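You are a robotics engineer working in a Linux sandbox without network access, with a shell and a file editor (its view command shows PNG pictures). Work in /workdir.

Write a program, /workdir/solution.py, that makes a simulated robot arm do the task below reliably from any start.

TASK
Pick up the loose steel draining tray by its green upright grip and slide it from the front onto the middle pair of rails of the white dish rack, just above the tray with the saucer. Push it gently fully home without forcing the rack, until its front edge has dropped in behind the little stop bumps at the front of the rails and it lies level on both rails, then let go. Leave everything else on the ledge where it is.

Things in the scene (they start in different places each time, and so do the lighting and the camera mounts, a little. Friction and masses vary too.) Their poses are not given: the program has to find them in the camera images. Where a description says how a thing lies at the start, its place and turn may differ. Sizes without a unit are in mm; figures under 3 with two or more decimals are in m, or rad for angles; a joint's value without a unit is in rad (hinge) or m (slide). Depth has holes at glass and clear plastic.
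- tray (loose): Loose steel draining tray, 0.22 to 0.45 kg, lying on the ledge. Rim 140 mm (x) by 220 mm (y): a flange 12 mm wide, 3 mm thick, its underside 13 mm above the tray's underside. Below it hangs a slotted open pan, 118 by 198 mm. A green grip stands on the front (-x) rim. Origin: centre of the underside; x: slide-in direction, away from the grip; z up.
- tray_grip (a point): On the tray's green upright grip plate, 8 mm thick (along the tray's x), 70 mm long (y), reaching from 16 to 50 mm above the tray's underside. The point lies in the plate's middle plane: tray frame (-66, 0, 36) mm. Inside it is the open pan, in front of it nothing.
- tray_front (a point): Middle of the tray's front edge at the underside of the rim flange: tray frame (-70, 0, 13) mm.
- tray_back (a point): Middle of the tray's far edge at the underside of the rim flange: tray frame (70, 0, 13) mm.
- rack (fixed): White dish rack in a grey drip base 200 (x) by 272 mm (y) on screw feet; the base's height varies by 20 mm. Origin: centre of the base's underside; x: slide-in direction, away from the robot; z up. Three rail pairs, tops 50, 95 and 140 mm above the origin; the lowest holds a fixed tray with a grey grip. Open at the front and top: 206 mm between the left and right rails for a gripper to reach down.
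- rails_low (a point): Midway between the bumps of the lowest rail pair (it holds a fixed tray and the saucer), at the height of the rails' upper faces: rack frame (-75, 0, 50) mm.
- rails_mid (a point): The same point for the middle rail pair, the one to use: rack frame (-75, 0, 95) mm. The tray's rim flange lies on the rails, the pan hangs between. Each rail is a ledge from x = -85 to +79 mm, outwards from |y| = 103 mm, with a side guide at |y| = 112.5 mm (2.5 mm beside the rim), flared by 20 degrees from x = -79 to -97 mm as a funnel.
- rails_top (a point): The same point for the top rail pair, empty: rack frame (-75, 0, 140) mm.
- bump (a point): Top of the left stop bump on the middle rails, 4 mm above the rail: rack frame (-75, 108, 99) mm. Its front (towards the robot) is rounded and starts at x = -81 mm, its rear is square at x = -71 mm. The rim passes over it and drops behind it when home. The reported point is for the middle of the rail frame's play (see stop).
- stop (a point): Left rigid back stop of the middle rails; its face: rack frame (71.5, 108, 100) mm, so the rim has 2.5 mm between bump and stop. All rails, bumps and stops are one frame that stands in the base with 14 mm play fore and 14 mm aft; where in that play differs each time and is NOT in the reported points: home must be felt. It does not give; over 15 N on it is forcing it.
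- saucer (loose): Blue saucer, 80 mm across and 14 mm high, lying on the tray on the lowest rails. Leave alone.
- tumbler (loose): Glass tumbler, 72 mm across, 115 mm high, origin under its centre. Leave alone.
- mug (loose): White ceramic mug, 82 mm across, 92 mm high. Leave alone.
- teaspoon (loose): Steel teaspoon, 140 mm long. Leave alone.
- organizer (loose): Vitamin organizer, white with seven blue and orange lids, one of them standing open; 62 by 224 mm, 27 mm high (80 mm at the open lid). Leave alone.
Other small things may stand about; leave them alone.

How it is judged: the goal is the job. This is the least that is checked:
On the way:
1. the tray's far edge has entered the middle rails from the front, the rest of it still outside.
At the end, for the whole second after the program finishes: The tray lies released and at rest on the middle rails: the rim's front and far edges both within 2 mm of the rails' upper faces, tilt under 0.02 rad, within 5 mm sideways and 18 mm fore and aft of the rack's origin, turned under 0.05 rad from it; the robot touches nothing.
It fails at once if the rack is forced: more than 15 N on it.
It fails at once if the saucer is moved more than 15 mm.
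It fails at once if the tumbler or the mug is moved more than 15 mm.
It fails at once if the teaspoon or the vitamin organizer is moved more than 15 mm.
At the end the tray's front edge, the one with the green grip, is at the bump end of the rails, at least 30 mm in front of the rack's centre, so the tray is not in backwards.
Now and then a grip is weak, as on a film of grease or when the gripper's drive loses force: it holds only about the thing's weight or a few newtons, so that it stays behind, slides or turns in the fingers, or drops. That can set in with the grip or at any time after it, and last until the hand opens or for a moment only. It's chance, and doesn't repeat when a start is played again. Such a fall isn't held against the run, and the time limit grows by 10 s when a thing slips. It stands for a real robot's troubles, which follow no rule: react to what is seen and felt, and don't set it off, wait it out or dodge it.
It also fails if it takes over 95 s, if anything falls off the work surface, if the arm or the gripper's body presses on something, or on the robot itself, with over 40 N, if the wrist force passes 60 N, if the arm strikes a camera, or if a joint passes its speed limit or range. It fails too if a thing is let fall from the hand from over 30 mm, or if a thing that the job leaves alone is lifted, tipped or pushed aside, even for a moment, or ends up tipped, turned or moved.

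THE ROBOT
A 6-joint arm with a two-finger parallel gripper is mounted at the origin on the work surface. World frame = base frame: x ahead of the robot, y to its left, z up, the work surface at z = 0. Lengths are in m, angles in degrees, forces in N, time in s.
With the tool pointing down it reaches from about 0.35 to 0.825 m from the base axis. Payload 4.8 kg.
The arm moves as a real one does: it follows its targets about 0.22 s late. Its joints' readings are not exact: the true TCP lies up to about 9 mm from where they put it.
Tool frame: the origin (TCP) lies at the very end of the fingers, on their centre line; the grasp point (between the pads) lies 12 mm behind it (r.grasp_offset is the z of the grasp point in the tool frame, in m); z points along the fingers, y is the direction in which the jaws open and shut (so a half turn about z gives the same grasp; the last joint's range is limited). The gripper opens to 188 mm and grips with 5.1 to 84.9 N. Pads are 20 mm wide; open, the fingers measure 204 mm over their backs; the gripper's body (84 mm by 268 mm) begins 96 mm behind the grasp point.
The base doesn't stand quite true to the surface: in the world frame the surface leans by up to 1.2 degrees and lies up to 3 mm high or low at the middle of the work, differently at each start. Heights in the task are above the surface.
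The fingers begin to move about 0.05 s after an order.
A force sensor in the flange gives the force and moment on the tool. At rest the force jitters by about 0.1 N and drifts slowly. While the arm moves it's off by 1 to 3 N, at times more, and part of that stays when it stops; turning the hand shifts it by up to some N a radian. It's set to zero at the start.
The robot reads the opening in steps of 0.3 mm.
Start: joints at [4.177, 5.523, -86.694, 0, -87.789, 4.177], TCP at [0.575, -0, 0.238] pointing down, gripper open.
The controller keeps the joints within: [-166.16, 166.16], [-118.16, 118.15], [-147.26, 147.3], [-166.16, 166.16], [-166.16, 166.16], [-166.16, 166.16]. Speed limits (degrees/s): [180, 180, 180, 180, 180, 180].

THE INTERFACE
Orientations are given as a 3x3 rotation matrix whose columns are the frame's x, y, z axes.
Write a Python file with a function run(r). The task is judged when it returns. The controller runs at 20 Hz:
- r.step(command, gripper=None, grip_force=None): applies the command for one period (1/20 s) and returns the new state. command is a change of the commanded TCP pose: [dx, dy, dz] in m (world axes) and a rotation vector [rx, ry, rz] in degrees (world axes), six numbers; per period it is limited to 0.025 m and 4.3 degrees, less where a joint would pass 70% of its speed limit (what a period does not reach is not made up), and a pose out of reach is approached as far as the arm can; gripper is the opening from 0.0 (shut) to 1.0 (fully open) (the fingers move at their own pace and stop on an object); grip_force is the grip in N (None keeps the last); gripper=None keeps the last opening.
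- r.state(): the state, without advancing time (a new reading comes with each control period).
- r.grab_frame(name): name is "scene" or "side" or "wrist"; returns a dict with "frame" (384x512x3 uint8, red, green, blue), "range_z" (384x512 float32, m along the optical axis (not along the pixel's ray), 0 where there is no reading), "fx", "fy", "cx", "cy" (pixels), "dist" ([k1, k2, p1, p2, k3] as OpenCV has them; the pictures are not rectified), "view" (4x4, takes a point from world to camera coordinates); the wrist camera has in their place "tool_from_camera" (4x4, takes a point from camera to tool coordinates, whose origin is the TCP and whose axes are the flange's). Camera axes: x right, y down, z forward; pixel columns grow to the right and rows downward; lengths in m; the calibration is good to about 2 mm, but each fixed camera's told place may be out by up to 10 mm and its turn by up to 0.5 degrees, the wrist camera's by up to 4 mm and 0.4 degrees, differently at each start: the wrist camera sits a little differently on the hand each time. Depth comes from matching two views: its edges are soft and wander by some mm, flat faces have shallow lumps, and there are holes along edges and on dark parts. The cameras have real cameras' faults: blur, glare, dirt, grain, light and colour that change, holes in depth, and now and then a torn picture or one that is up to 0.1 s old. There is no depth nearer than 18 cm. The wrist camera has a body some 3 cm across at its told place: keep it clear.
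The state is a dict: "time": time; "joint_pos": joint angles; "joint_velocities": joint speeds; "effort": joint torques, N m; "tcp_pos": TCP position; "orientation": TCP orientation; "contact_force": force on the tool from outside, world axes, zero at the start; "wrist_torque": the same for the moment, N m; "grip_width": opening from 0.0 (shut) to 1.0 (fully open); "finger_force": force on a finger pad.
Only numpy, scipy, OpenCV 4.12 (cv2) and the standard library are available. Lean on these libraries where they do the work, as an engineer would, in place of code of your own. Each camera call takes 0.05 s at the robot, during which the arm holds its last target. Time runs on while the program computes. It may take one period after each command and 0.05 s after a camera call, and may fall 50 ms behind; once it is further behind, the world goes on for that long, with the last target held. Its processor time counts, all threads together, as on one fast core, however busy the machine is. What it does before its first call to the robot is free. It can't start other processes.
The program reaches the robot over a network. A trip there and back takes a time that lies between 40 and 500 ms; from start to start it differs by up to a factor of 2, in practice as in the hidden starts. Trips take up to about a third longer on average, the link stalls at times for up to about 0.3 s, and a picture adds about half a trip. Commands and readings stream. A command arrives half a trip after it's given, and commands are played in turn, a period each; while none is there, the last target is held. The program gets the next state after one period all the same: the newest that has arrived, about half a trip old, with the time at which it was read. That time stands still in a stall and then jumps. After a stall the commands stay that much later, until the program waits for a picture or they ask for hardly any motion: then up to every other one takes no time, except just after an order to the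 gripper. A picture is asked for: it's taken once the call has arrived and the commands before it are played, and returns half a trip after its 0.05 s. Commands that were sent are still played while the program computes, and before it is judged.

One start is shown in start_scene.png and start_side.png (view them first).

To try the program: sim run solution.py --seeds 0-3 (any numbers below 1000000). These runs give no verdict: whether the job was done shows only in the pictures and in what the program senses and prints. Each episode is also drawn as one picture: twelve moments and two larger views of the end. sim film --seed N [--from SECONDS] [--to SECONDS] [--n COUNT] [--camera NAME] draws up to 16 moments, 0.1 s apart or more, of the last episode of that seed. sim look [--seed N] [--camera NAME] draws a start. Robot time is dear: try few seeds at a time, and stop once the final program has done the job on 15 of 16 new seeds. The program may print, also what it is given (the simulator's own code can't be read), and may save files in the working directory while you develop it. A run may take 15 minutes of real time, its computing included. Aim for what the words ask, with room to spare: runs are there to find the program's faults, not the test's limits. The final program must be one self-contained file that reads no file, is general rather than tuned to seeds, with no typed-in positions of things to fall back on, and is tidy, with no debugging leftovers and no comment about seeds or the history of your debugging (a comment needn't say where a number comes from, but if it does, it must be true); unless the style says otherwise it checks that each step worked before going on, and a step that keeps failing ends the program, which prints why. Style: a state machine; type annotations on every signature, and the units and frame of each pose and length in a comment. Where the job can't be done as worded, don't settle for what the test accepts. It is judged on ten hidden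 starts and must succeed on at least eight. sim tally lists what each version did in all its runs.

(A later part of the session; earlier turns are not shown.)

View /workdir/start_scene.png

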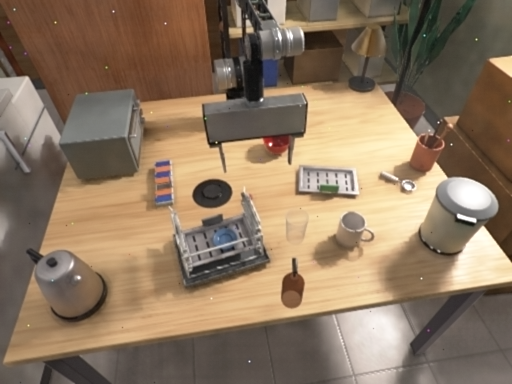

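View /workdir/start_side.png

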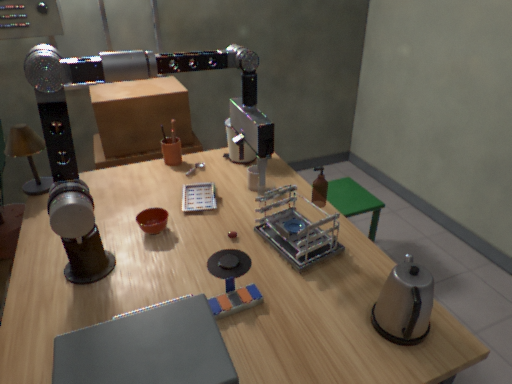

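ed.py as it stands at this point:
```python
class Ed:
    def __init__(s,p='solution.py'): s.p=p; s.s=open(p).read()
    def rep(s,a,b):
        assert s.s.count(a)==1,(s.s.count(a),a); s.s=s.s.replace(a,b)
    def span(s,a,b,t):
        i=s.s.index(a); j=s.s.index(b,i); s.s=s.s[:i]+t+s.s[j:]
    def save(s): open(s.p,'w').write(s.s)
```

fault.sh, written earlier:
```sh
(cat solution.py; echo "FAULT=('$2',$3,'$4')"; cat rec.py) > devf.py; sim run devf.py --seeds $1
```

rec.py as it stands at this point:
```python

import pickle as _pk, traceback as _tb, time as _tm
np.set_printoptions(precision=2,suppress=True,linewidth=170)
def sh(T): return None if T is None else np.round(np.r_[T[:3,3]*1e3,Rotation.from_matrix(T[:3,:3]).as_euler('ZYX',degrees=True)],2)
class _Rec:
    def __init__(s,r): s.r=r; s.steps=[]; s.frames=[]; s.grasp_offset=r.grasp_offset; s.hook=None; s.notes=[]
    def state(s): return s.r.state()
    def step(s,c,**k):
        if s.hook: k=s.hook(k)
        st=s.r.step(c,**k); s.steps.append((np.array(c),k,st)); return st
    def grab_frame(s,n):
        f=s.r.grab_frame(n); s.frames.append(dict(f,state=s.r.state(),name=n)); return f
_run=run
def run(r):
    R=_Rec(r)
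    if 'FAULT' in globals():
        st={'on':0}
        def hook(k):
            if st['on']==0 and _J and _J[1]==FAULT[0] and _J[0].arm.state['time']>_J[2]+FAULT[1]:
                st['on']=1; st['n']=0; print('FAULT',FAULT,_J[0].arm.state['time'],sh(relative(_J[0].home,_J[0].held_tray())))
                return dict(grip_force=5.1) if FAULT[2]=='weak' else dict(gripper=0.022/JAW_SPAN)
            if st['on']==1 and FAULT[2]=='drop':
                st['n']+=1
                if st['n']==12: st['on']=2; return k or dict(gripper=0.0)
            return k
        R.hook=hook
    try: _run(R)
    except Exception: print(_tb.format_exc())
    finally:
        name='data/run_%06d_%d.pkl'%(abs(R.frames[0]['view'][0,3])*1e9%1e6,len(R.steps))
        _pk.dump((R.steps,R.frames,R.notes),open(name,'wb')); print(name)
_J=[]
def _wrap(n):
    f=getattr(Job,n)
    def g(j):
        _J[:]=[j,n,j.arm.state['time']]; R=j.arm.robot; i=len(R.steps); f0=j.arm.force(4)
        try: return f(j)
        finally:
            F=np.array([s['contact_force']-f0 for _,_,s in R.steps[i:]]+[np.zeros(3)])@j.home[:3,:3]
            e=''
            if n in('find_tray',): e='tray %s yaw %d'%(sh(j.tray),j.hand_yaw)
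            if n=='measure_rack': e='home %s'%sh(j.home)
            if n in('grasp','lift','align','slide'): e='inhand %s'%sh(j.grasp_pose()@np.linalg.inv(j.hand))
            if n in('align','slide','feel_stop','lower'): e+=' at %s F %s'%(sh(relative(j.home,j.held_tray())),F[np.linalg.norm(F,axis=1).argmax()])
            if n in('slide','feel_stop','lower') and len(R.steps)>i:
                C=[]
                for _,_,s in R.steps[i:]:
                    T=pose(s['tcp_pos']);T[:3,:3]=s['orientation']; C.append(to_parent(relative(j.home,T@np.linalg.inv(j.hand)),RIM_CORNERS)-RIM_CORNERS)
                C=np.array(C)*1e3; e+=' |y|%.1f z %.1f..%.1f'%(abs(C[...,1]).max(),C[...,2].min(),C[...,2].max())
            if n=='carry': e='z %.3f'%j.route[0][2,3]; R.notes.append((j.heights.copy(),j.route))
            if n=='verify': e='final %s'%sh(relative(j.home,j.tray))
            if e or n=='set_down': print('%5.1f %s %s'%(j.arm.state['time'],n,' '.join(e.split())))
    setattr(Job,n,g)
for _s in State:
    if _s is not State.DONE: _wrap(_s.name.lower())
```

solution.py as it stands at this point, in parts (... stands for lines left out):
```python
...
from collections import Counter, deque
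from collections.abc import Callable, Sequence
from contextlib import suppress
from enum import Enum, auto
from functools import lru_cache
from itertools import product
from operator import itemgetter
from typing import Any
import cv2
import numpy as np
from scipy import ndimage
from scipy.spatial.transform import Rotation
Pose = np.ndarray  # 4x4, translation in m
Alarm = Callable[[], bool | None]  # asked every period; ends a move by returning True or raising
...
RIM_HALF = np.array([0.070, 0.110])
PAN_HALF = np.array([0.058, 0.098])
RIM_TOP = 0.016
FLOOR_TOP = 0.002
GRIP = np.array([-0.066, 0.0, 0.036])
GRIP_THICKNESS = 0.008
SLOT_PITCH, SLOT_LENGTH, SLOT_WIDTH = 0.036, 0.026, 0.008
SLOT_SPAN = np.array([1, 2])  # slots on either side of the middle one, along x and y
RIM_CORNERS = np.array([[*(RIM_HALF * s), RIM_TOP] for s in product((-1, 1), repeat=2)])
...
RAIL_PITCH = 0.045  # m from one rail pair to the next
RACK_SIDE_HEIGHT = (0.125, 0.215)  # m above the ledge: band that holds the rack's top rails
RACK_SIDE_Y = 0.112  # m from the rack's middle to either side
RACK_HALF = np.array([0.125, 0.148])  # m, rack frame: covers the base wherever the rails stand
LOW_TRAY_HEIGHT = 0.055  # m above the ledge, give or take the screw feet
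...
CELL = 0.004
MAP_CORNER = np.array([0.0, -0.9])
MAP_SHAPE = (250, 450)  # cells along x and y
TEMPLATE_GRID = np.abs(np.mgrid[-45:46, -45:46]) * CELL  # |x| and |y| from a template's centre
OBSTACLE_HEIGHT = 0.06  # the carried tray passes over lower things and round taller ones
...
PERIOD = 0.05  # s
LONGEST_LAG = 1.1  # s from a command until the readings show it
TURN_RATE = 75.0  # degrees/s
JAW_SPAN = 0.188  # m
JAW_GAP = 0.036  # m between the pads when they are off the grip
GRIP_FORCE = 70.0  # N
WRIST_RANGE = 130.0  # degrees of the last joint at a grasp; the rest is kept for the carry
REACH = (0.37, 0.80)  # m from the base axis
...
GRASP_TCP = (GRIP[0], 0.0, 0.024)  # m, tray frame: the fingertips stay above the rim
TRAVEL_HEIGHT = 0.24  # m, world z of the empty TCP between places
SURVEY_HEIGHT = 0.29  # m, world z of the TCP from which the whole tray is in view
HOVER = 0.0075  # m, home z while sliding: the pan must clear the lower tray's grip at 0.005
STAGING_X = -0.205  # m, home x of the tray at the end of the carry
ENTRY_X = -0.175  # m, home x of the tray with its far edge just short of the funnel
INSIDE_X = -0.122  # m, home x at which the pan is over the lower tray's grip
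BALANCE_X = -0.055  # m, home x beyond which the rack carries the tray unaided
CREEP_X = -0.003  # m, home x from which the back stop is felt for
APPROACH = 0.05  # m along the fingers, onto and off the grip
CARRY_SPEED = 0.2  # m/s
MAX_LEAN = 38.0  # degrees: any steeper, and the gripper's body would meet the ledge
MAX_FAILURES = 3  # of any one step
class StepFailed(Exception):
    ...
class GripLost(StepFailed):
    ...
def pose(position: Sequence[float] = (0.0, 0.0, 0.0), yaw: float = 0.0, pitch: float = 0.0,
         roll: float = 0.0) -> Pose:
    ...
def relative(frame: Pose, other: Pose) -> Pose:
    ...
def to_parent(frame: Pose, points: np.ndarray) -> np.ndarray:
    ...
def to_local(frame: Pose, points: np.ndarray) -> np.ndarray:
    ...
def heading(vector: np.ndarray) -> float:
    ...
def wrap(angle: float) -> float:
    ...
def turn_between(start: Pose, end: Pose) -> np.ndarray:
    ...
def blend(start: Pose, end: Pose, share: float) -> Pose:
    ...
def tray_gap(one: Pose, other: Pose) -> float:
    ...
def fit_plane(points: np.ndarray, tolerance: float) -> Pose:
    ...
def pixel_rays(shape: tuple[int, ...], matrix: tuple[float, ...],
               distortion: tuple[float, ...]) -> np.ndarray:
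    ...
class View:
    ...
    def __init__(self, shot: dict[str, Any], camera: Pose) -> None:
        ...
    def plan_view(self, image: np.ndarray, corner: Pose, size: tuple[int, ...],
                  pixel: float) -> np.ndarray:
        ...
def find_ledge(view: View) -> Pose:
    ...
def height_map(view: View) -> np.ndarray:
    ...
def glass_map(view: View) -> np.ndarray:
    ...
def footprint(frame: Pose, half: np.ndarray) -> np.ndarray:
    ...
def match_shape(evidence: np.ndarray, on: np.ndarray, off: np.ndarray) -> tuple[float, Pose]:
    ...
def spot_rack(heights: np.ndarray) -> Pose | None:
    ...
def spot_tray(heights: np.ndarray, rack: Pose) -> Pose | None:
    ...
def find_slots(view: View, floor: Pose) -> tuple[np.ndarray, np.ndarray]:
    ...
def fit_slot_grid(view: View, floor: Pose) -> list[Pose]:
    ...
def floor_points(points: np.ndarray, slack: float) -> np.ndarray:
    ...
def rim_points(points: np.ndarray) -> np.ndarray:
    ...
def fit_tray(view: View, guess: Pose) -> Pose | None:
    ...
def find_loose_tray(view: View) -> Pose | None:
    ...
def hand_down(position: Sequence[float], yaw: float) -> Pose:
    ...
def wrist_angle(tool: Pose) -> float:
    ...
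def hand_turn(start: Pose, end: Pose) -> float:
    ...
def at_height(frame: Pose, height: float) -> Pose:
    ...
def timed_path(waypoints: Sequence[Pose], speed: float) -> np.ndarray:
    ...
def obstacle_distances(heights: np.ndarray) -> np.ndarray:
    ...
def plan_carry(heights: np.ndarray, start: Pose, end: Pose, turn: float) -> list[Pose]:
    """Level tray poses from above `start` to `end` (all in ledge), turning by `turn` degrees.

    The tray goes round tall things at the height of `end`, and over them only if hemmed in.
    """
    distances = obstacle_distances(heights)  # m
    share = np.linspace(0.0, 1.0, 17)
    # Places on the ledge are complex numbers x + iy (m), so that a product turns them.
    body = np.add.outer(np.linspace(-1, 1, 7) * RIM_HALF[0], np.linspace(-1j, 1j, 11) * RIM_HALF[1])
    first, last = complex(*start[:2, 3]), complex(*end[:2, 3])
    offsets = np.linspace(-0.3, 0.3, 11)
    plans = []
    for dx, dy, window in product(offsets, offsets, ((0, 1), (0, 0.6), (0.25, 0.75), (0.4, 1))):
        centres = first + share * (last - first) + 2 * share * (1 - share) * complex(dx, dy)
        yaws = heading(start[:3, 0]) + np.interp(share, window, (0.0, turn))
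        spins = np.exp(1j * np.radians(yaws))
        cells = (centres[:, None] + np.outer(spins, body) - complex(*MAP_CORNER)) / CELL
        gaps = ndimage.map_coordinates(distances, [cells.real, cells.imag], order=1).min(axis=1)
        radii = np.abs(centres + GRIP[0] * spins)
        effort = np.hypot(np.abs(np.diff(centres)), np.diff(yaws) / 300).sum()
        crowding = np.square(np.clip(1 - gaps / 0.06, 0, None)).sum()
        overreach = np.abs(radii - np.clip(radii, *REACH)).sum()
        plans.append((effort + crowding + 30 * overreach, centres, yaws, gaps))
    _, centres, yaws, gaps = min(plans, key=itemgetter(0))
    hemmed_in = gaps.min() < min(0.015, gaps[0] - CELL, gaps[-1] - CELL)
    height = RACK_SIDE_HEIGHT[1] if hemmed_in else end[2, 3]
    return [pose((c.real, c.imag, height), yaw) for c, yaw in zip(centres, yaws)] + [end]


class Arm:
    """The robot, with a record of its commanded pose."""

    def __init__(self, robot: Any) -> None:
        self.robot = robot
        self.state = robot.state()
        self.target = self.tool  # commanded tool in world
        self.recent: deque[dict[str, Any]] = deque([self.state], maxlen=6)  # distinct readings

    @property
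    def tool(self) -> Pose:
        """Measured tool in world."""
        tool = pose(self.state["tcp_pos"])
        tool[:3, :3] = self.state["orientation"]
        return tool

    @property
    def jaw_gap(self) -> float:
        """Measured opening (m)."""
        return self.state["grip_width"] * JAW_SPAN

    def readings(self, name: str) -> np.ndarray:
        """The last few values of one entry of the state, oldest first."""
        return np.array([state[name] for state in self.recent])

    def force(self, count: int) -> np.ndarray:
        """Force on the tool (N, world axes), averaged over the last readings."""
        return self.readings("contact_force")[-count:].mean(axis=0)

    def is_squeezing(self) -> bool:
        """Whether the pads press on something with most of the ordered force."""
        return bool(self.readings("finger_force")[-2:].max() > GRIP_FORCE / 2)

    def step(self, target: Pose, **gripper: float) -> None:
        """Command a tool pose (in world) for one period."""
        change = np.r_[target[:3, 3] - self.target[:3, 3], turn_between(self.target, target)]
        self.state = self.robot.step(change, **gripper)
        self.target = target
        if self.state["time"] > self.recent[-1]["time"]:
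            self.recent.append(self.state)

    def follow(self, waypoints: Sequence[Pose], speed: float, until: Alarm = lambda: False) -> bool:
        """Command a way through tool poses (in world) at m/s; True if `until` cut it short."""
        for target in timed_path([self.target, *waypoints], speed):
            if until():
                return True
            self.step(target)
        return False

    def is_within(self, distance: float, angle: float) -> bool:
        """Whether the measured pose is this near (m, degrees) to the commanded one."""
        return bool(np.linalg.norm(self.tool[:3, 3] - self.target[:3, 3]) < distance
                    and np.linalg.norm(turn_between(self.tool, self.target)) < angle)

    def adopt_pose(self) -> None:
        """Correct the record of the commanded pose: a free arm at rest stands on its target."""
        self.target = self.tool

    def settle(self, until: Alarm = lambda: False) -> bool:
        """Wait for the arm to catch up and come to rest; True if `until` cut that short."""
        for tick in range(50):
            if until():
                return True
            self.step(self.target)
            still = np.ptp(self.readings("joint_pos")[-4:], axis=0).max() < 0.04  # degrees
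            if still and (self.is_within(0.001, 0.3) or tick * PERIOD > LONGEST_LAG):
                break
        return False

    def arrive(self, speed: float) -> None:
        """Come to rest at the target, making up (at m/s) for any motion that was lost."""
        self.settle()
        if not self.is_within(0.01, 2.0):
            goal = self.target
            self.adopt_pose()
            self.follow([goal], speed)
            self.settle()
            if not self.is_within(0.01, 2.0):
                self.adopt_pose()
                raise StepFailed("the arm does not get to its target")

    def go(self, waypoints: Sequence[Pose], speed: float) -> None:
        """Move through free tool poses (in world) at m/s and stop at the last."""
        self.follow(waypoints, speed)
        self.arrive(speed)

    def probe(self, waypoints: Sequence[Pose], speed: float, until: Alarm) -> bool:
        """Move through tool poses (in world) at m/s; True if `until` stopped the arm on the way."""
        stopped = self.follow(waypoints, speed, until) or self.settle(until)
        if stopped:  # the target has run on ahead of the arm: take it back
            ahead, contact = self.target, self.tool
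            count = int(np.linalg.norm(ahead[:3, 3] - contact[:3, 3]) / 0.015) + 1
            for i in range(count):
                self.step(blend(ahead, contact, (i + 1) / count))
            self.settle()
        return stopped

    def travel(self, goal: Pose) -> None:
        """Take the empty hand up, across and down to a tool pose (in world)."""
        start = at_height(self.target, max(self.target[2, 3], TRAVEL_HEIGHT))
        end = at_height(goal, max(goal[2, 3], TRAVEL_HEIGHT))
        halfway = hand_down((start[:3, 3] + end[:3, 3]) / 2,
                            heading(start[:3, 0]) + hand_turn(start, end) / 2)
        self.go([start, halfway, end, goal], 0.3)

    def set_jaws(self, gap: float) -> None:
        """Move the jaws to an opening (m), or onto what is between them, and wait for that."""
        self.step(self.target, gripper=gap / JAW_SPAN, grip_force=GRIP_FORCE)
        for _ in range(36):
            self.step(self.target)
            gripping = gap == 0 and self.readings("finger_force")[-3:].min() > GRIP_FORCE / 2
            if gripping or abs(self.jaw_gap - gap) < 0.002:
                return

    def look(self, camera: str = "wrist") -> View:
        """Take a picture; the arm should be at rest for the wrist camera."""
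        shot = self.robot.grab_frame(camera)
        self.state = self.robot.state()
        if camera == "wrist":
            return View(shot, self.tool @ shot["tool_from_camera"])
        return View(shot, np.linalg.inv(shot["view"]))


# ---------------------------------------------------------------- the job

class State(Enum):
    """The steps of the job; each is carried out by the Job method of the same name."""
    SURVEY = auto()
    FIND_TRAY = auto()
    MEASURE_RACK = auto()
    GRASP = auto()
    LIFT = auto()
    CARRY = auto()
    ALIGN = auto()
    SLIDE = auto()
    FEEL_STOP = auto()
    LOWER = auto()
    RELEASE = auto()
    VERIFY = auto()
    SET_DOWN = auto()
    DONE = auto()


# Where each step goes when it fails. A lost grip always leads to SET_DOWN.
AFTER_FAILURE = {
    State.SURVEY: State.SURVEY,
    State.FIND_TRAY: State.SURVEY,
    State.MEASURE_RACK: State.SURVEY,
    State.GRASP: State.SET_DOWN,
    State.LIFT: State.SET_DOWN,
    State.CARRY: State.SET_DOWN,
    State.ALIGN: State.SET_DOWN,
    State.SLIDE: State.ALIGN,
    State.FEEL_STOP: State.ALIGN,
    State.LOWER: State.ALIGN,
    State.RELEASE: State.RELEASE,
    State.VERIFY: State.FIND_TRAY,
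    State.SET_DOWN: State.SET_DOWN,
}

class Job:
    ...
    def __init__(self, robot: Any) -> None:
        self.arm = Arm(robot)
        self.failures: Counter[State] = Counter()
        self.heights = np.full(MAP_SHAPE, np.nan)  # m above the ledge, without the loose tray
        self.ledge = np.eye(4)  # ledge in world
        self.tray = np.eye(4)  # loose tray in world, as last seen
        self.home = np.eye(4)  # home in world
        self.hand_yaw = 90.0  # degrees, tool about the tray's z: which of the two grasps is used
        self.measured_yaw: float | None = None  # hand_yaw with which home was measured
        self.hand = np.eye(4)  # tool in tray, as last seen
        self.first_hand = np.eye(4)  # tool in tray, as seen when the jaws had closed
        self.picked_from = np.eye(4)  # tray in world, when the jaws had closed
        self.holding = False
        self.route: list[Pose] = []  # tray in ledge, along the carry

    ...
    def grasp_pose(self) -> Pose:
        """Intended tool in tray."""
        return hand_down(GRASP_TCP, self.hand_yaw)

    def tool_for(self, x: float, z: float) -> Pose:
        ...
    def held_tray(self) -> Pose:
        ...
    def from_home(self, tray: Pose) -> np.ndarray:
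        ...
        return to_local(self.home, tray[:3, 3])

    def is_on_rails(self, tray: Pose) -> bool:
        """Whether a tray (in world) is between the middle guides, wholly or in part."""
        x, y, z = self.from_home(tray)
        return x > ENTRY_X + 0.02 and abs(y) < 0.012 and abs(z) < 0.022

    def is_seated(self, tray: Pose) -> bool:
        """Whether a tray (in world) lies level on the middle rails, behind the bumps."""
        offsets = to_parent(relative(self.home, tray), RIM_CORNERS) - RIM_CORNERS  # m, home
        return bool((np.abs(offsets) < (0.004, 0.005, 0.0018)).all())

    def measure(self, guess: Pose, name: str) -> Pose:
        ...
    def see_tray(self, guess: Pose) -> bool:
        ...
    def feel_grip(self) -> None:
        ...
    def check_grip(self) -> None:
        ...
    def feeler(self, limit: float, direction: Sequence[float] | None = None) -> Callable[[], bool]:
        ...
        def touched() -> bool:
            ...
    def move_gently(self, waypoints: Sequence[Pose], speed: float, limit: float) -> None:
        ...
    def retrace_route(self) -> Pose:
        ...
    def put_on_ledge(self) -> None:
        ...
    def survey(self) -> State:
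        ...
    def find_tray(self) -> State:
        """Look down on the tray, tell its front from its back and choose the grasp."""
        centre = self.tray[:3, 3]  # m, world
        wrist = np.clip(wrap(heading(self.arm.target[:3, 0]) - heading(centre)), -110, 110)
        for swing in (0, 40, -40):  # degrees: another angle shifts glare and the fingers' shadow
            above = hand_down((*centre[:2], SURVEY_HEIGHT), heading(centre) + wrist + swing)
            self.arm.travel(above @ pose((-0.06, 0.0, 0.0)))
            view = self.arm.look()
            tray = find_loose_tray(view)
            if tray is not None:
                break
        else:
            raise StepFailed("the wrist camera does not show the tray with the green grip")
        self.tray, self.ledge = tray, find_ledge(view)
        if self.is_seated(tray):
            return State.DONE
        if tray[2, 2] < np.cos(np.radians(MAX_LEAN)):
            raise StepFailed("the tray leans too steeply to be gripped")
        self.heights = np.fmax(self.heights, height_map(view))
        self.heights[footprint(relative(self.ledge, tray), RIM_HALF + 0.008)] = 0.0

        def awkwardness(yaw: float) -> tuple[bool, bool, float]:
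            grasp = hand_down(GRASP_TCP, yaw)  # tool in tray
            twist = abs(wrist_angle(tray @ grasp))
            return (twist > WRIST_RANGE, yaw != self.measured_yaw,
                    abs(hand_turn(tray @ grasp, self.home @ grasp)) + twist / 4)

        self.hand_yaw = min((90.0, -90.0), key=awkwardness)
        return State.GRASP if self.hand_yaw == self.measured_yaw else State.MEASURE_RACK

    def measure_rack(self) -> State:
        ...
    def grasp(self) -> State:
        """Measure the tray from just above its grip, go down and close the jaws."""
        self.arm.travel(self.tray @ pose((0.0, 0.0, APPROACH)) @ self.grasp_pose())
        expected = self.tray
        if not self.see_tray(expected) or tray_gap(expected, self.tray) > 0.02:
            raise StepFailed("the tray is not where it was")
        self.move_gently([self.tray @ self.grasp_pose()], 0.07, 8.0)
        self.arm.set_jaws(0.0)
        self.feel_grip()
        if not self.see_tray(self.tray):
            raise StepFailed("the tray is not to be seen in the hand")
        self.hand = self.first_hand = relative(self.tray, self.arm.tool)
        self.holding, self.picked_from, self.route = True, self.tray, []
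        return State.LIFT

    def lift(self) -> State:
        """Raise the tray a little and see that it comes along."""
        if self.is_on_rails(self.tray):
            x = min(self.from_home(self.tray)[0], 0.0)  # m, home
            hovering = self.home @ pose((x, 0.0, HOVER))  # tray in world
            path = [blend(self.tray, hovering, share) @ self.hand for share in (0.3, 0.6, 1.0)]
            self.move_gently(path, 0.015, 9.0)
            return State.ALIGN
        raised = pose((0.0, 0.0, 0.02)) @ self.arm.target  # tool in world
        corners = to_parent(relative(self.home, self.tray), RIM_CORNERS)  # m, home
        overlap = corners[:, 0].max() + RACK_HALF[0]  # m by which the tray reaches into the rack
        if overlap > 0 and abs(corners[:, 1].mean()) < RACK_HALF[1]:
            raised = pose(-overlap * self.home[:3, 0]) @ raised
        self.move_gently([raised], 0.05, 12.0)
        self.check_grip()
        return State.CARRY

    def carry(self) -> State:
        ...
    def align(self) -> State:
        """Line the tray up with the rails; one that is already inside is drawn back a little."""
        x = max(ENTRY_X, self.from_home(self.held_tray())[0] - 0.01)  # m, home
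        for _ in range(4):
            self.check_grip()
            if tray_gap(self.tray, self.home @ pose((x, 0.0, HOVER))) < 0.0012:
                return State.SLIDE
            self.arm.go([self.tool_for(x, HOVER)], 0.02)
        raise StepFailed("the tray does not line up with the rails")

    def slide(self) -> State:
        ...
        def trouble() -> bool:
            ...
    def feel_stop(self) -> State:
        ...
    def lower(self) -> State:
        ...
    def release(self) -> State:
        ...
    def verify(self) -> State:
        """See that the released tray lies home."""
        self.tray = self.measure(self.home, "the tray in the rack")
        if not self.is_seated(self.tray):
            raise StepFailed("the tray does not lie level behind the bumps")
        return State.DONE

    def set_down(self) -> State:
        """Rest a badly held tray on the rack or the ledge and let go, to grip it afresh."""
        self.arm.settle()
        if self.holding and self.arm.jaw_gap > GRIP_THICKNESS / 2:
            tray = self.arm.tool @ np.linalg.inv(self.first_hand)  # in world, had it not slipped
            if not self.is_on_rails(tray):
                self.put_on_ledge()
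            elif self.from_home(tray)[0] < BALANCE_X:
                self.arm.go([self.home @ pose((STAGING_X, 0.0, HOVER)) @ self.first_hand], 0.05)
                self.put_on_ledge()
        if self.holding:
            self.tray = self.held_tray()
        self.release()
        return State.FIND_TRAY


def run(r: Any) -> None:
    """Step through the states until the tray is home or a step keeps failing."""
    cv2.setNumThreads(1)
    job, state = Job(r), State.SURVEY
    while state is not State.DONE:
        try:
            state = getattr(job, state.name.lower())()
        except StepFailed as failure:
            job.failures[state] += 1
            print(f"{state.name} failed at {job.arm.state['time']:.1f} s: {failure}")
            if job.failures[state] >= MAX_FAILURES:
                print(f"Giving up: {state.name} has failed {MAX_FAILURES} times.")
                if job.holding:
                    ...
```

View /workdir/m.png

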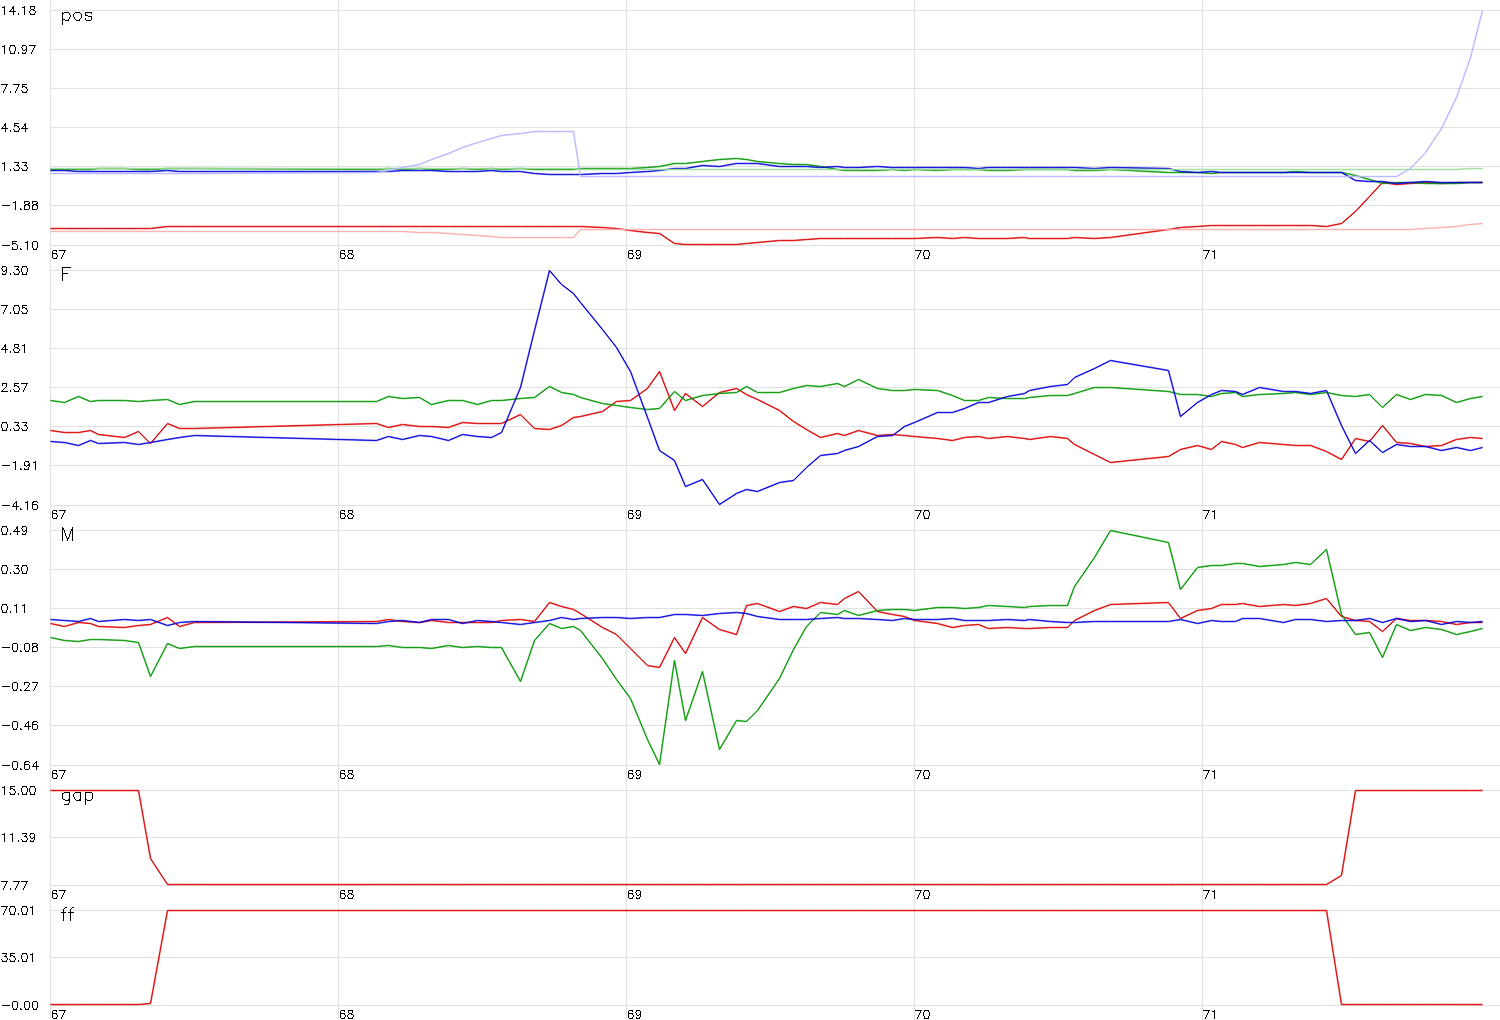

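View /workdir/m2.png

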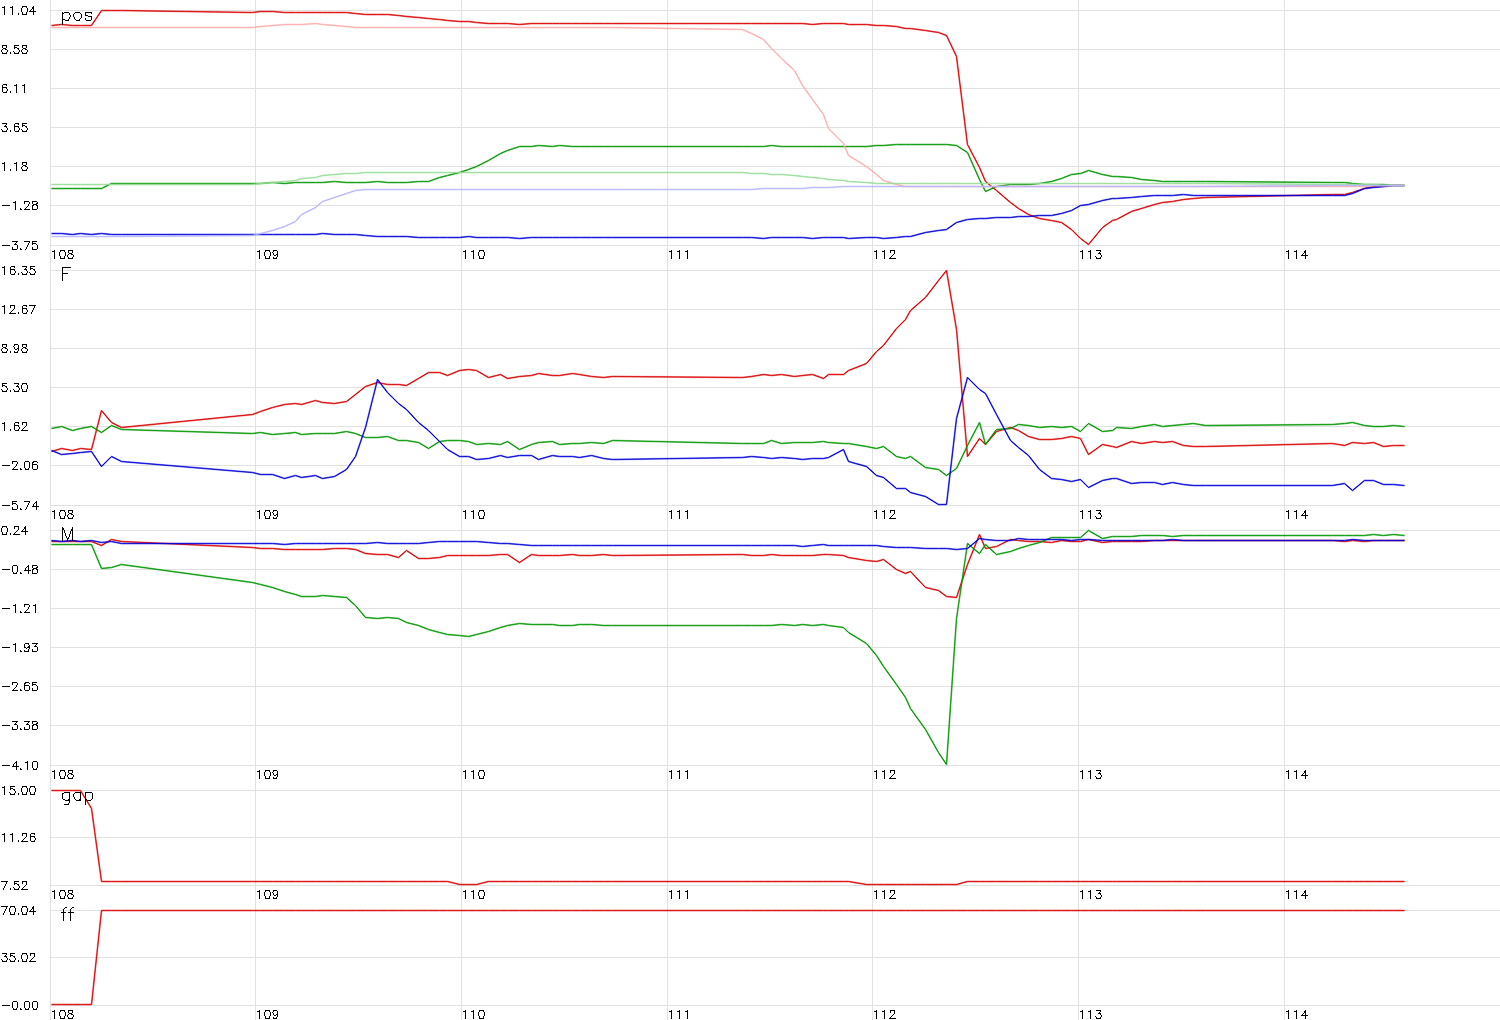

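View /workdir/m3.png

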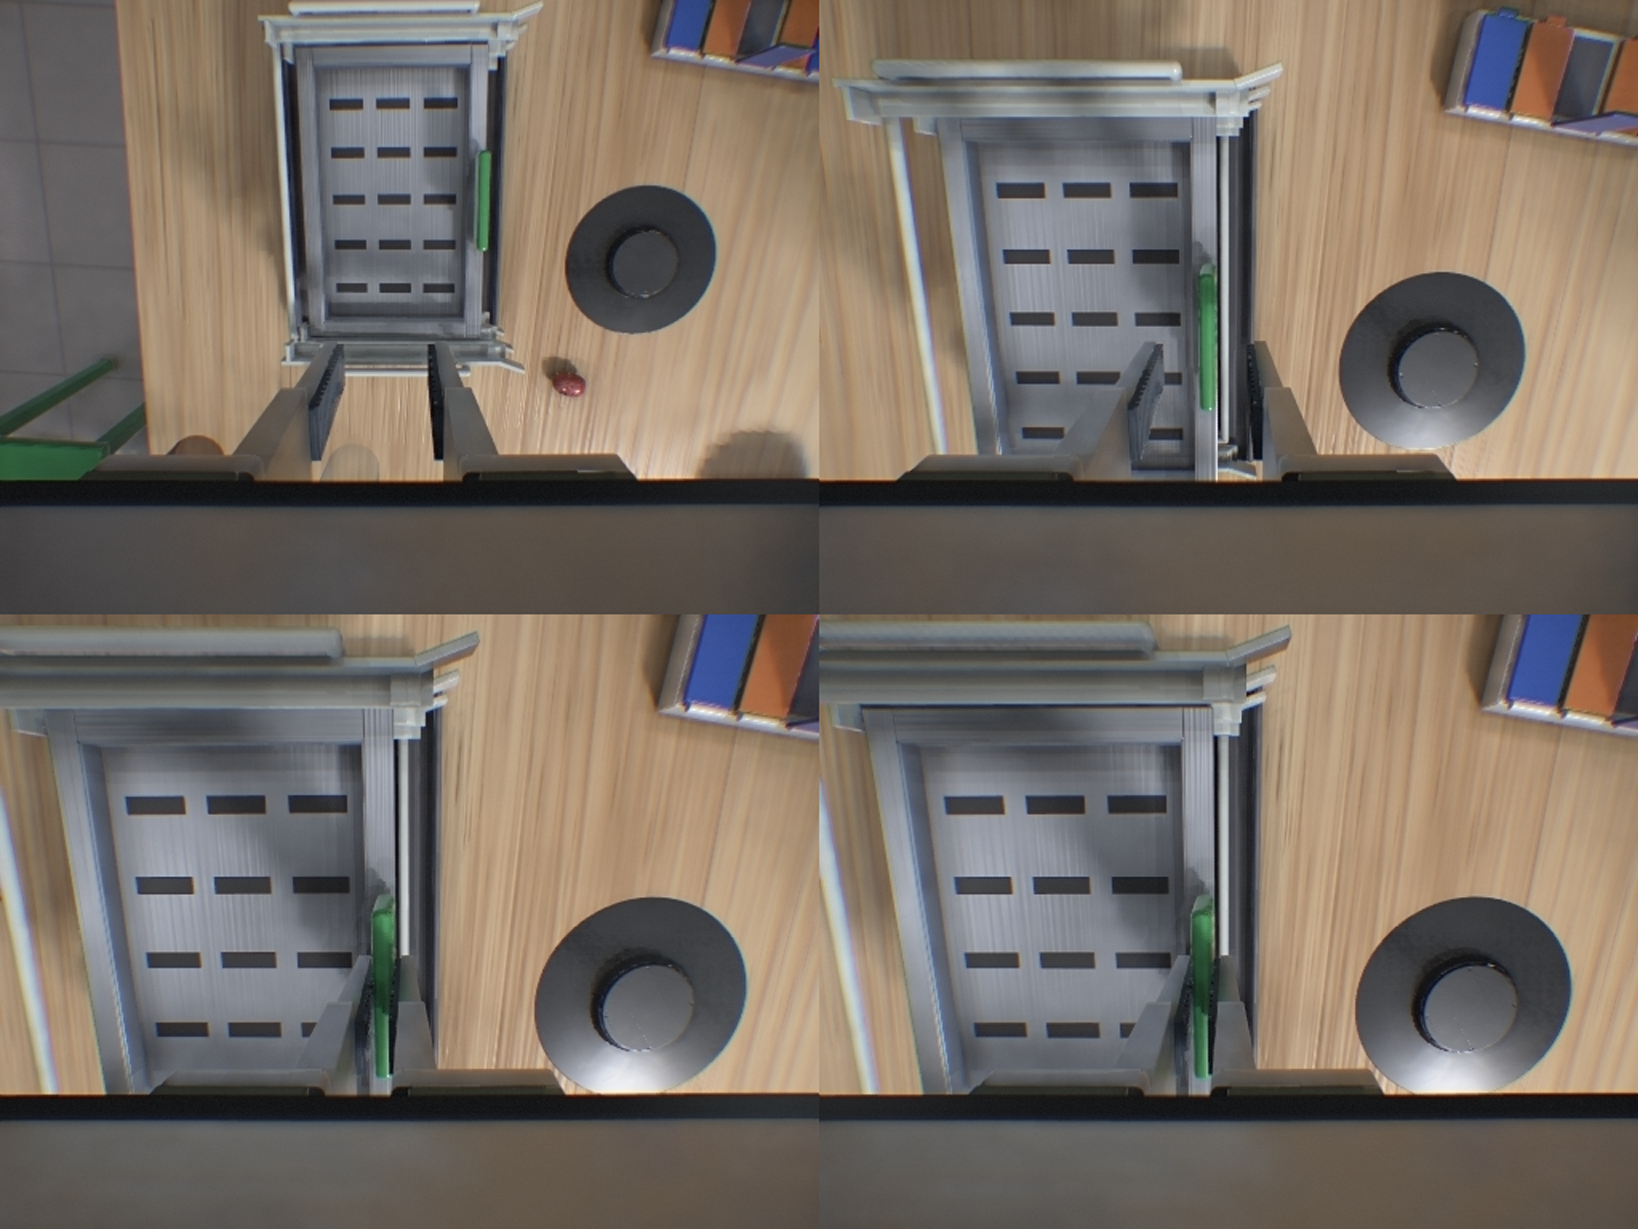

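```bash
cd /workdir; python3 - <<'E'
from ed import Ed
e=Ed()
e.rep('''    SET_DOWN = auto()
''','''    SET_DOWN = auto()
    NUDGE = auto()
''')
e.rep('''    State.FEEL_STOP: State.ALIGN,
    State.LOWER: State.ALIGN,''','''    State.FEEL_STOP: State.SET_DOWN,
    State.LOWER: State.SET_DOWN,''')
e.rep('''    State.SET_DOWN: State.SET_DOWN,
''','''    State.SET_DOWN: State.SET_DOWN,
    State.NUDGE: State.SET_DOWN,
''')
e.rep('''        return hand_down(GRASP_TCP, self.hand_yaw)
''','''        return hand_down(GRASP_TCP, self.hand_yaw) @ pose((0.0, self.jaw_offset, 0.0))
''')
e.rep('''        self.hand = np.eye(4) ''','''        self.jaw_offset = 0.0  # m, tool y: the camera's error, shown by the jaws centring the grip
        self.hand = np.eye(4) ''')
e.rep('''        self.holding, self.picked_from''','''        self.jaw_offset += relative(self.grasp_pose(), self.hand)[1, 3]
        self.holding, self.picked_from''')
e.rep('''    def is_seated(''','''    def is_carried_by_rack(self, tray: Pose) -> bool:
        """Whether a tray (in world) is far enough onto the middle rails to stay there unaided."""
        upright = relative(self.home, tray)[2, 2] > np.cos(np.radians(6.0))
        return self.is_on_rails(tray) and upright and self.from_home(tray)[0] > BALANCE_X

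    def is_seated(''')
e.rep('''            return State.DONE
        if tray[2, 2]''','''            return State.DONE
        if self.is_carried_by_rack(tray):
            return State.NUDGE
        if tray[2, 2]''')
e.span('''        if self.is_on_rails(self.tray):
            x = min''','''        raised = pose''','''        if self.is_on_rails(self.tray):  # tipped back and caught between two rail pairs
            level = self.home @ pose((self.from_home(self.tray)[0], 0.0, 2 * HOVER))  # in world
            path = [blend(self.tray, level, share) @ self.hand for share in (0.3, 0.6, 1.0)]
            self.move_gently(path, 0.025, 9.0)
            return State.ALIGN
''')
e.rep('''            self.arm.go([self.tool_for(x, HOVER)], 0.02)''','''            self.move_gently([self.tool_for(x, HOVER)], 0.01, 4.0)''')
e.rep('''            self.check_grip()
            self.arm.go([self.tool_for(x, HOVER)], 0.01)
''','')
e.span('''            if not self.is_on_rails(tray):
                self.put''','''        if self.holding:
            self.tray''','''            if not self.is_carried_by_rack(tray):
                if self.is_on_rails(tray):
                    outside = self.home @ pose((STAGING_X, 0.0, HOVER))  # tray in world
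                    self.arm.go([outside @ self.first_hand], 0.05)
                self.put_on_ledge()
            elif self.arm.is_squeezing():
                self.arm.probe([pose((0.0, 0.0, -0.004)) @ self.arm.target], 0.0015,
                               self.feeler(1.0, (0, 0, 1)))
''')
e.rep('''        self.release()
        return State.FIND_TRAY
''','''        self.release()
        return State.FIND_TRAY

    def nudge(self) -> State:
        """Push a tray that the rack already carries home with one finger of the open hand."""
        x = self.from_home(self.tray)[0]  # m, home
        astride = self.home @ pose((x, 0.0, HOVER)) @ self.grasp_pose()  # tool in world
        self.arm.travel(astride @ pose((0.0, 0.0, -APPROACH)))
        self.move_gently([astride], 0.07, 8.0)
        self.hand = pose(((JAW_GAP - GRIP_THICKNESS) / 2, 0.0, 0.0)) @ self.grasp_pose()
        stopped = self.feeler(4.0, (-1, 0, 0))
        self.arm.follow([self.tool_for(CREEP_X - 0.001, HOVER)], 0.012, stopped)
        if not self.arm.probe([self.tool_for(0.008, HOVER)], 0.0015, stopped):
            raise StepFailed("the back stop is not felt")
        self.arm.go([pose(-0.008 * self.home[:3, 0]) @ self.arm.target], 0.03)
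        return State.RELEASE
''')
e.save()
e=Ed('rec.py')
e.rep("in('align','slide','feel_stop','lower')","in('lift','align','slide','feel_stop','lower','nudge','set_down')")
e.rep("_J[0].arm.state['time']>_J[2]+FAULT[1]","(_J[0].arm.state['time']>_J[2]+FAULT[1] if FAULT[1]>=0 else _J[0].from_home(_J[0].arm.target@np.linalg.inv(_J[0].hand))[0]>FAULT[1])")
e.rep("                st['n']+=1\n","                st['n']+=1\n                if st['n']==3: st['on']=2; return dict(gripper=0.0)\n")
e.save()
E
bash fault.sh 22 slide -0.06 weak; bash fault.sh 65 slide -0.09 drop
```

```text
seed 22: ran (53.17 s, 0.74 s of it while the program computed)
  peaks (forces smoothed over 0.04 s; joint_speed as a share of its limit): {'wrist_N': 6.62, 'joint_speed': 0.24}
  printed:
      4.4 find_tray tray [446.4 306.16 -8.26 79.11 0.7 0.63] yaw -90
      9.5 measure_rack home [ 679.95 -203.75 83.6 4.2 0.97 -0.16]
     17.3 grasp inhand [-0.01 0.49 0.24 0.12 0.03 0.04]
     19.4 lift inhand [-0.06 0.52 0.06 0.14 0.18 0.04] at [-196.89 524.91 -73.56 74.86 0.43 -0.16] F [-0.72 0.37 -4.86]
     24.5 carry z 0.098
     25.1 align inhand [-0.13 0.62 0.11 0.24 0.2 0.06] at [-175.02 0.25 7.53 0.12 0.03 0.02] F [0. 0. 0.]
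    FAULT ('slide', -0.06, 'weak') 29.1833 [-84.34   0.06   7.45   0.01   0.01  -0.  ]
     31.5 slide inhand [-0.13 0.62 0.11 0.24 0.2 0.06] at [-3.07 0.11 7.46 0.01 0.01 -0. ] F [ 0.84 -0.81 -0.03] |y|0.5 z 7.4..7.7
    SLIDE failed at 31.5 s: the jaws have lost their force
     33.9 set_down at [-3.13 0.31 57.27 0.02 0.01 0. ] F [-0.32 -0.51 2.48]
     37.1 find_tray tray [ 677.59 -204.91 85.91 4.18 2.59 -0.25] yaw -90
     48.6 nudge at [-6.39 0.36 7.42 -0.04 0.02 0.02] F [-6.3 1.26 3.59]
     51.6 verify final [ 0.9 0.11 0.19 0.3 -0.01 -0.02]
    The tray lies home on the middle rails.
    data/run_652825_897.pkl
seed 22 drawn, picture: /workdir/pics/film_23_22.png
1 run
seed 65: ran (100.72 s, 1.03 s of it while the program computed)
  peaks (forces smoothed over 0.04 s; joint_speed as a share of its limit): {'wrist_N': 18.29, 'joint_speed': 0.6}
  printed:
      4.5 find_tray tray [ 438.67 278.58 -3.81 -132.01 -0.7 0.05] yaw 90
      9.2 measure_rack home [ 673.5 -161.77 93.44 -5.7 0.65 0.24]
     17.1 grasp inhand [-0.02 -0.27 -0.04 0.05 0.06 -0.04]
     19.8 lift inhand [-0.17 -0.2 -4.22 -0. 0.14 0.05] at [-276.33 414.78 -86.16 -126.32 -0.54 0.8 ] F [ 0.06 0.61 -3.96]
    LIFT failed at 19.8 s: the tray has slipped 4.5 mm in the hand
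     24.2 set_down at [-276.62 415.73 -46.81 -126.3 -0.55 0.78] F [0.23 0.13 3.17]
     27.1 find_tray tray [ 439.93 278.77 -3.68 -131.59 -0.93 0.1 ] yaw 90
     33.6 grasp inhand [ 0.02 -0.12 0.05 0.03 -0.04 -0.01]
     35.9 lift inhand [-0.01 -0.12 -0.05 0.06 0.06 -0.01] at [-276.56 415.79 -82.12 -125.81 -0.66 0.67] F [-1.16 0.03 -3.89]
     41.5 carry z 0.101
     42.1 align inhand [-0.3 -0.28 -0.03 0. 0.08 0.01] at [-175.28 0.01 7.5 -0.03 0.03 0.02] F [0. 0. 0.]
    FAULT ('slide', -0.09, 'drop') 45.525 [-112.5     0.26    7.5     0.02    0.01    0.01]
     49.4 slide inhand [ 6.16 0.26 -3.37 0.24 -9.21 -0.04] at [-67.03 1. 5.4 0.28 -9.36 -0.03] F [-9.75 0.46 20.26] |y|3.0 z -7.4..21.4
    SLIDE failed at 49.4 s: the tray has slipped 15.5 mm in the hand
     61.6 set_down at [-272.69 209.49 -31.78 -31.1 -9.92 -0.88] F [-1.96 -1.51 -8.46]
     64.5 find_tray tray [420.21 76.84 -2.37 -37.02 0.51 -0.32] yaw 90
     71.1 grasp inhand [ 0.03 -0.5 -0. -0.04 -0.06 0.02]
     73.2 lift inhand [-0.02 -0.49 -0.16 0.03 0.08 0.02] at [-276.04 209.84 -80.36 -31.24 -0.15 -0.3 ] F [-0.99 0.17 -3.75]
     77.5 carry z 0.106
     78.1 align inhand [ 0.01 -0.44 -0.21 -0.01 0.06 0. ] at [-174.93 0.22 7.48 -0.01 -0.02 -0.02] F [0. 0. 0.]
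     85.3 slide inhand [-0.15 -0.46 -0.32 0.05 0.07 0.04] at [-3.13 0.22 7.38 0.08 0.01 0.04] F [0.63 0.47 1.1 ] |y|1.3 z 7.1..7.7
     89.4 feel_stop at [1.04 0.33 7.11 0.16 0.11 0.04] F [-3.2 0.31 0.93] |y|0.6 z 6.9..7.7
     95.5 lower at [ 0.42 0.49 0.14 0.03 -0.02 0.01] F [ 3.27 0.1 -0.7 ] |y|0.6 z 0.0..7.3
     99.1 verify final [ 0.75 0.78 0.07 0.12 0.06 -0.01]
    The tray lies home on the middle rails.
    data/run_840348_1669.pkl
seed 65 drawn, picture: /workdir/pics/film_24_65.png
1 run
```

```bash
cd /workdir; sed -i "s/if st\['n'\]==3:/if st['n']==11:/" rec.py; bash fault.sh 39 slide -0.088 drop; bash fault.sh 32 carry 4.0 drop
```

```text
seed 39: ran (102.46 s, 1.15 s of it while the program computed)
  peaks (forces smoothed over 0.04 s; joint_speed as a share of its limit): {'wrist_N': 18.34, 'joint_speed': 0.38}
  printed:
      3.7 find_tray tray [532.83 178.32 -2.09 64.85 -0.86 0.36] yaw -90
      8.0 measure_rack home [ 687.87 -160.68 87.28 -3.79 -0.35 1.28]
     14.8 grasp inhand [-0.01 0.18 0.03 0.11 0.03 -0.05]
     16.7 lift inhand [-0.16 0.2 -0.07 0.16 0.18 0.03] at [-179.56 323.03 -74.97 68.82 0.48 0.26] F [-1.07 0.42 -4.76]
     18.0 carry z 0.101
    CARRY failed at 18.0 s: the jaws have lost their force
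     26.0 set_down at [-202.33 300.41 -34.55 68.88 0.54 0.27] F [-2.15 -1.57 2.95]
     28.9 find_tray tray [507.71 154.01 -2.72 65.32 -0.98 0.25] yaw -90
     34.9 grasp inhand [ 0. -0.18 0.14 0.09 -0. -0.01]
     36.9 lift inhand [-0.09 -0.19 0.01 0.12 0.07 -0.04] at [-201.29 299.65 -74.86 69.28 0.36 0.14] F [-1.27 -0.17 -4.6 ]
     41.3 carry z 0.101
     43.8 align inhand [-0.04 -0.3 0.05 0.1 0.15 0.05] at [-174.85 0.26 7.54 0. 0.07 0.1 ] F [ 0.71 -0.09 -0.49]
    FAULT ('slide', -0.088, 'drop') 47.1833 [-109.66   -0.02    7.57    0.02   -0.03   -0.02]
     50.4 slide inhand [ 7.21 -0.23 -1.78 -0.04 -10.61 0.34] at [-51.23 -0.83 8.83 -0.35 -11.31 0.09] F [-10.27 1.66 19.83] |y|2.2 z -8.4..24.3
    SLIDE failed at 50.4 s: the tray has slipped 16.6 mm in the hand
     63.9 set_down at [-198.91 305.52 -26.64 69.15 -10.28 0.48] F [ 0.46 1.64 -9.56]
     66.6 find_tray tray [508.71 155.63 -2.65 65.6 -0.96 0.24] yaw -90
     72.6 grasp inhand [ 0.01 0.05 0.11 0.09 -0.03 0. ]
     74.5 lift inhand [-0.08 0.07 -0.02 0.12 0.12 0.04] at [-200.61 301.43 -74.81 69.52 0.43 0.22] F [ 0.8 0.26 -4.51]
     79.8 carry z 0.101
     80.3 align inhand [ 0.03 -0.01 -0.04 0.1 0.1 -0.01] at [-174.87 0.02 7.49 -0.01 -0.03 -0.04] F [0. 0. 0.]
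     87.1 slide inhand [-0. 0.02 -0.16 0.06 0.11 0.01] at [-3. 0.05 7.38 -0.02 0.01 -0. ] F [-1.18 0.64 0.53] |y|1.7 z 7.2..7.7
     91.1 feel_stop at [ 0.99 -0.07 7.09 0.01 0.12 0.01] F [-3.48 0.05 0.91] |y|0.4 z 6.9..7.5
     97.2 lower at [ 0.35 0.2 0.01 0.03 -0.03 0. ] F [ 3.59 -0.37 -0.52] |y|0.3 z -0.0..7.2
    100.9 verify final [ 0.56 0.43 -0.03 0.11 0.01 0.01]
    The tray lies home on the middle rails.
    data/run_282518_1751.pkl
seed 39 drawn, picture: /workdir/pics/film_25_39.png
1 run
seed 32: ran (64.96 s, 0.97 s of it while the program computed)
  peaks (forces smoothed over 0.04 s; joint_speed as a share of its limit): {'wrist_N': 5.77, 'joint_speed': 0.36}
  printed:
      3.7 find_tray tray [596.54 145.55 -1.74 148.41 -0.07 -0.16] yaw -90
      8.7 measure_rack home [ 673.35 -155.17 97.31 -3.64 -0.24 0.23]
     16.9 grasp inhand [ 0.01 -0.41 0.02 -0.25 -0.03 0.01]
     19.1 lift inhand [-0.02 -0.41 -0.07 -0.21 -0.01 -0.02] at [-96.61 294.77 -79.07 151.8 -0.33 0.39] F [-0.35 -0.56 -5.88]
    FAULT ('carry', 4.0, 'drop') 23.1583 [-292.85   94.91    9.71   67.15    0.2     0.11]
     25.1 carry z 0.106
     25.1 align inhand [-0.02 -0.41 -0.07 -0.21 -0.01 -0.02] at [-174.33 -0.21 7.68 -0.01 -0.12 -0.02] F [0. 0. 0.]
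    ALIGN failed at 25.1 s: the jaws stand 0.5 mm apart
     27.5 set_down at [-174.97 0.23 57.3 0.02 0. 0. ] F [ 1.7 0.22 -0.5 ]
     30.2 find_tray tray [ 434.41 -105.99 -2.08 12.51 -0.19 0.08] yaw -90
     36.7 grasp inhand [-0.01 -0.25 0.09 -0.29 0.02 0. ]
     38.9 lift inhand [-0.01 -0.23 0.01 -0.29 0.02 0. ] at [-242.62 33.3 -78.25 15.8 -0.05 0.09] F [ 0.62 -0.14 -4.65]
     41.9 carry z 0.106
     42.5 align inhand [-0.02 -0.21 -0.01 -0.25 0.07 0. ] at [-175. -0.06 7.54 0.04 0.04 -0. ] F [0. 0. 0.]
     49.5 slide inhand [ 0.01 -0.16 -0.13 -0.3 0.02 -0.03] at [-2.98 -0.06 7.43 -0.06 -0.05 -0.04] F [-0.67 -0.58 0.79] |y|0.3 z 7.2..7.8
     53.4 feel_stop at [ 0.85 -0.29 7.14 -0.15 0.07 -0.02] F [-2.97 -0.1 0.36] |y|0.5 z 7.0..7.8
     59.9 lower at [ 0.2 -0. -0.2 -0.01 -0.03 0. ] F [-3.3 0.7 0.4] |y|1.7 z -0.2..7.3
     63.4 verify final [ 0.67 -0.11 -0.14 -0.08 -0.02 -0.04]
    The tray lies home on the middle rails.
    data/run_952238_1068.pkl
seed 32 drawn, picture: /workdir/pics/film_26_32.png
1 run
```

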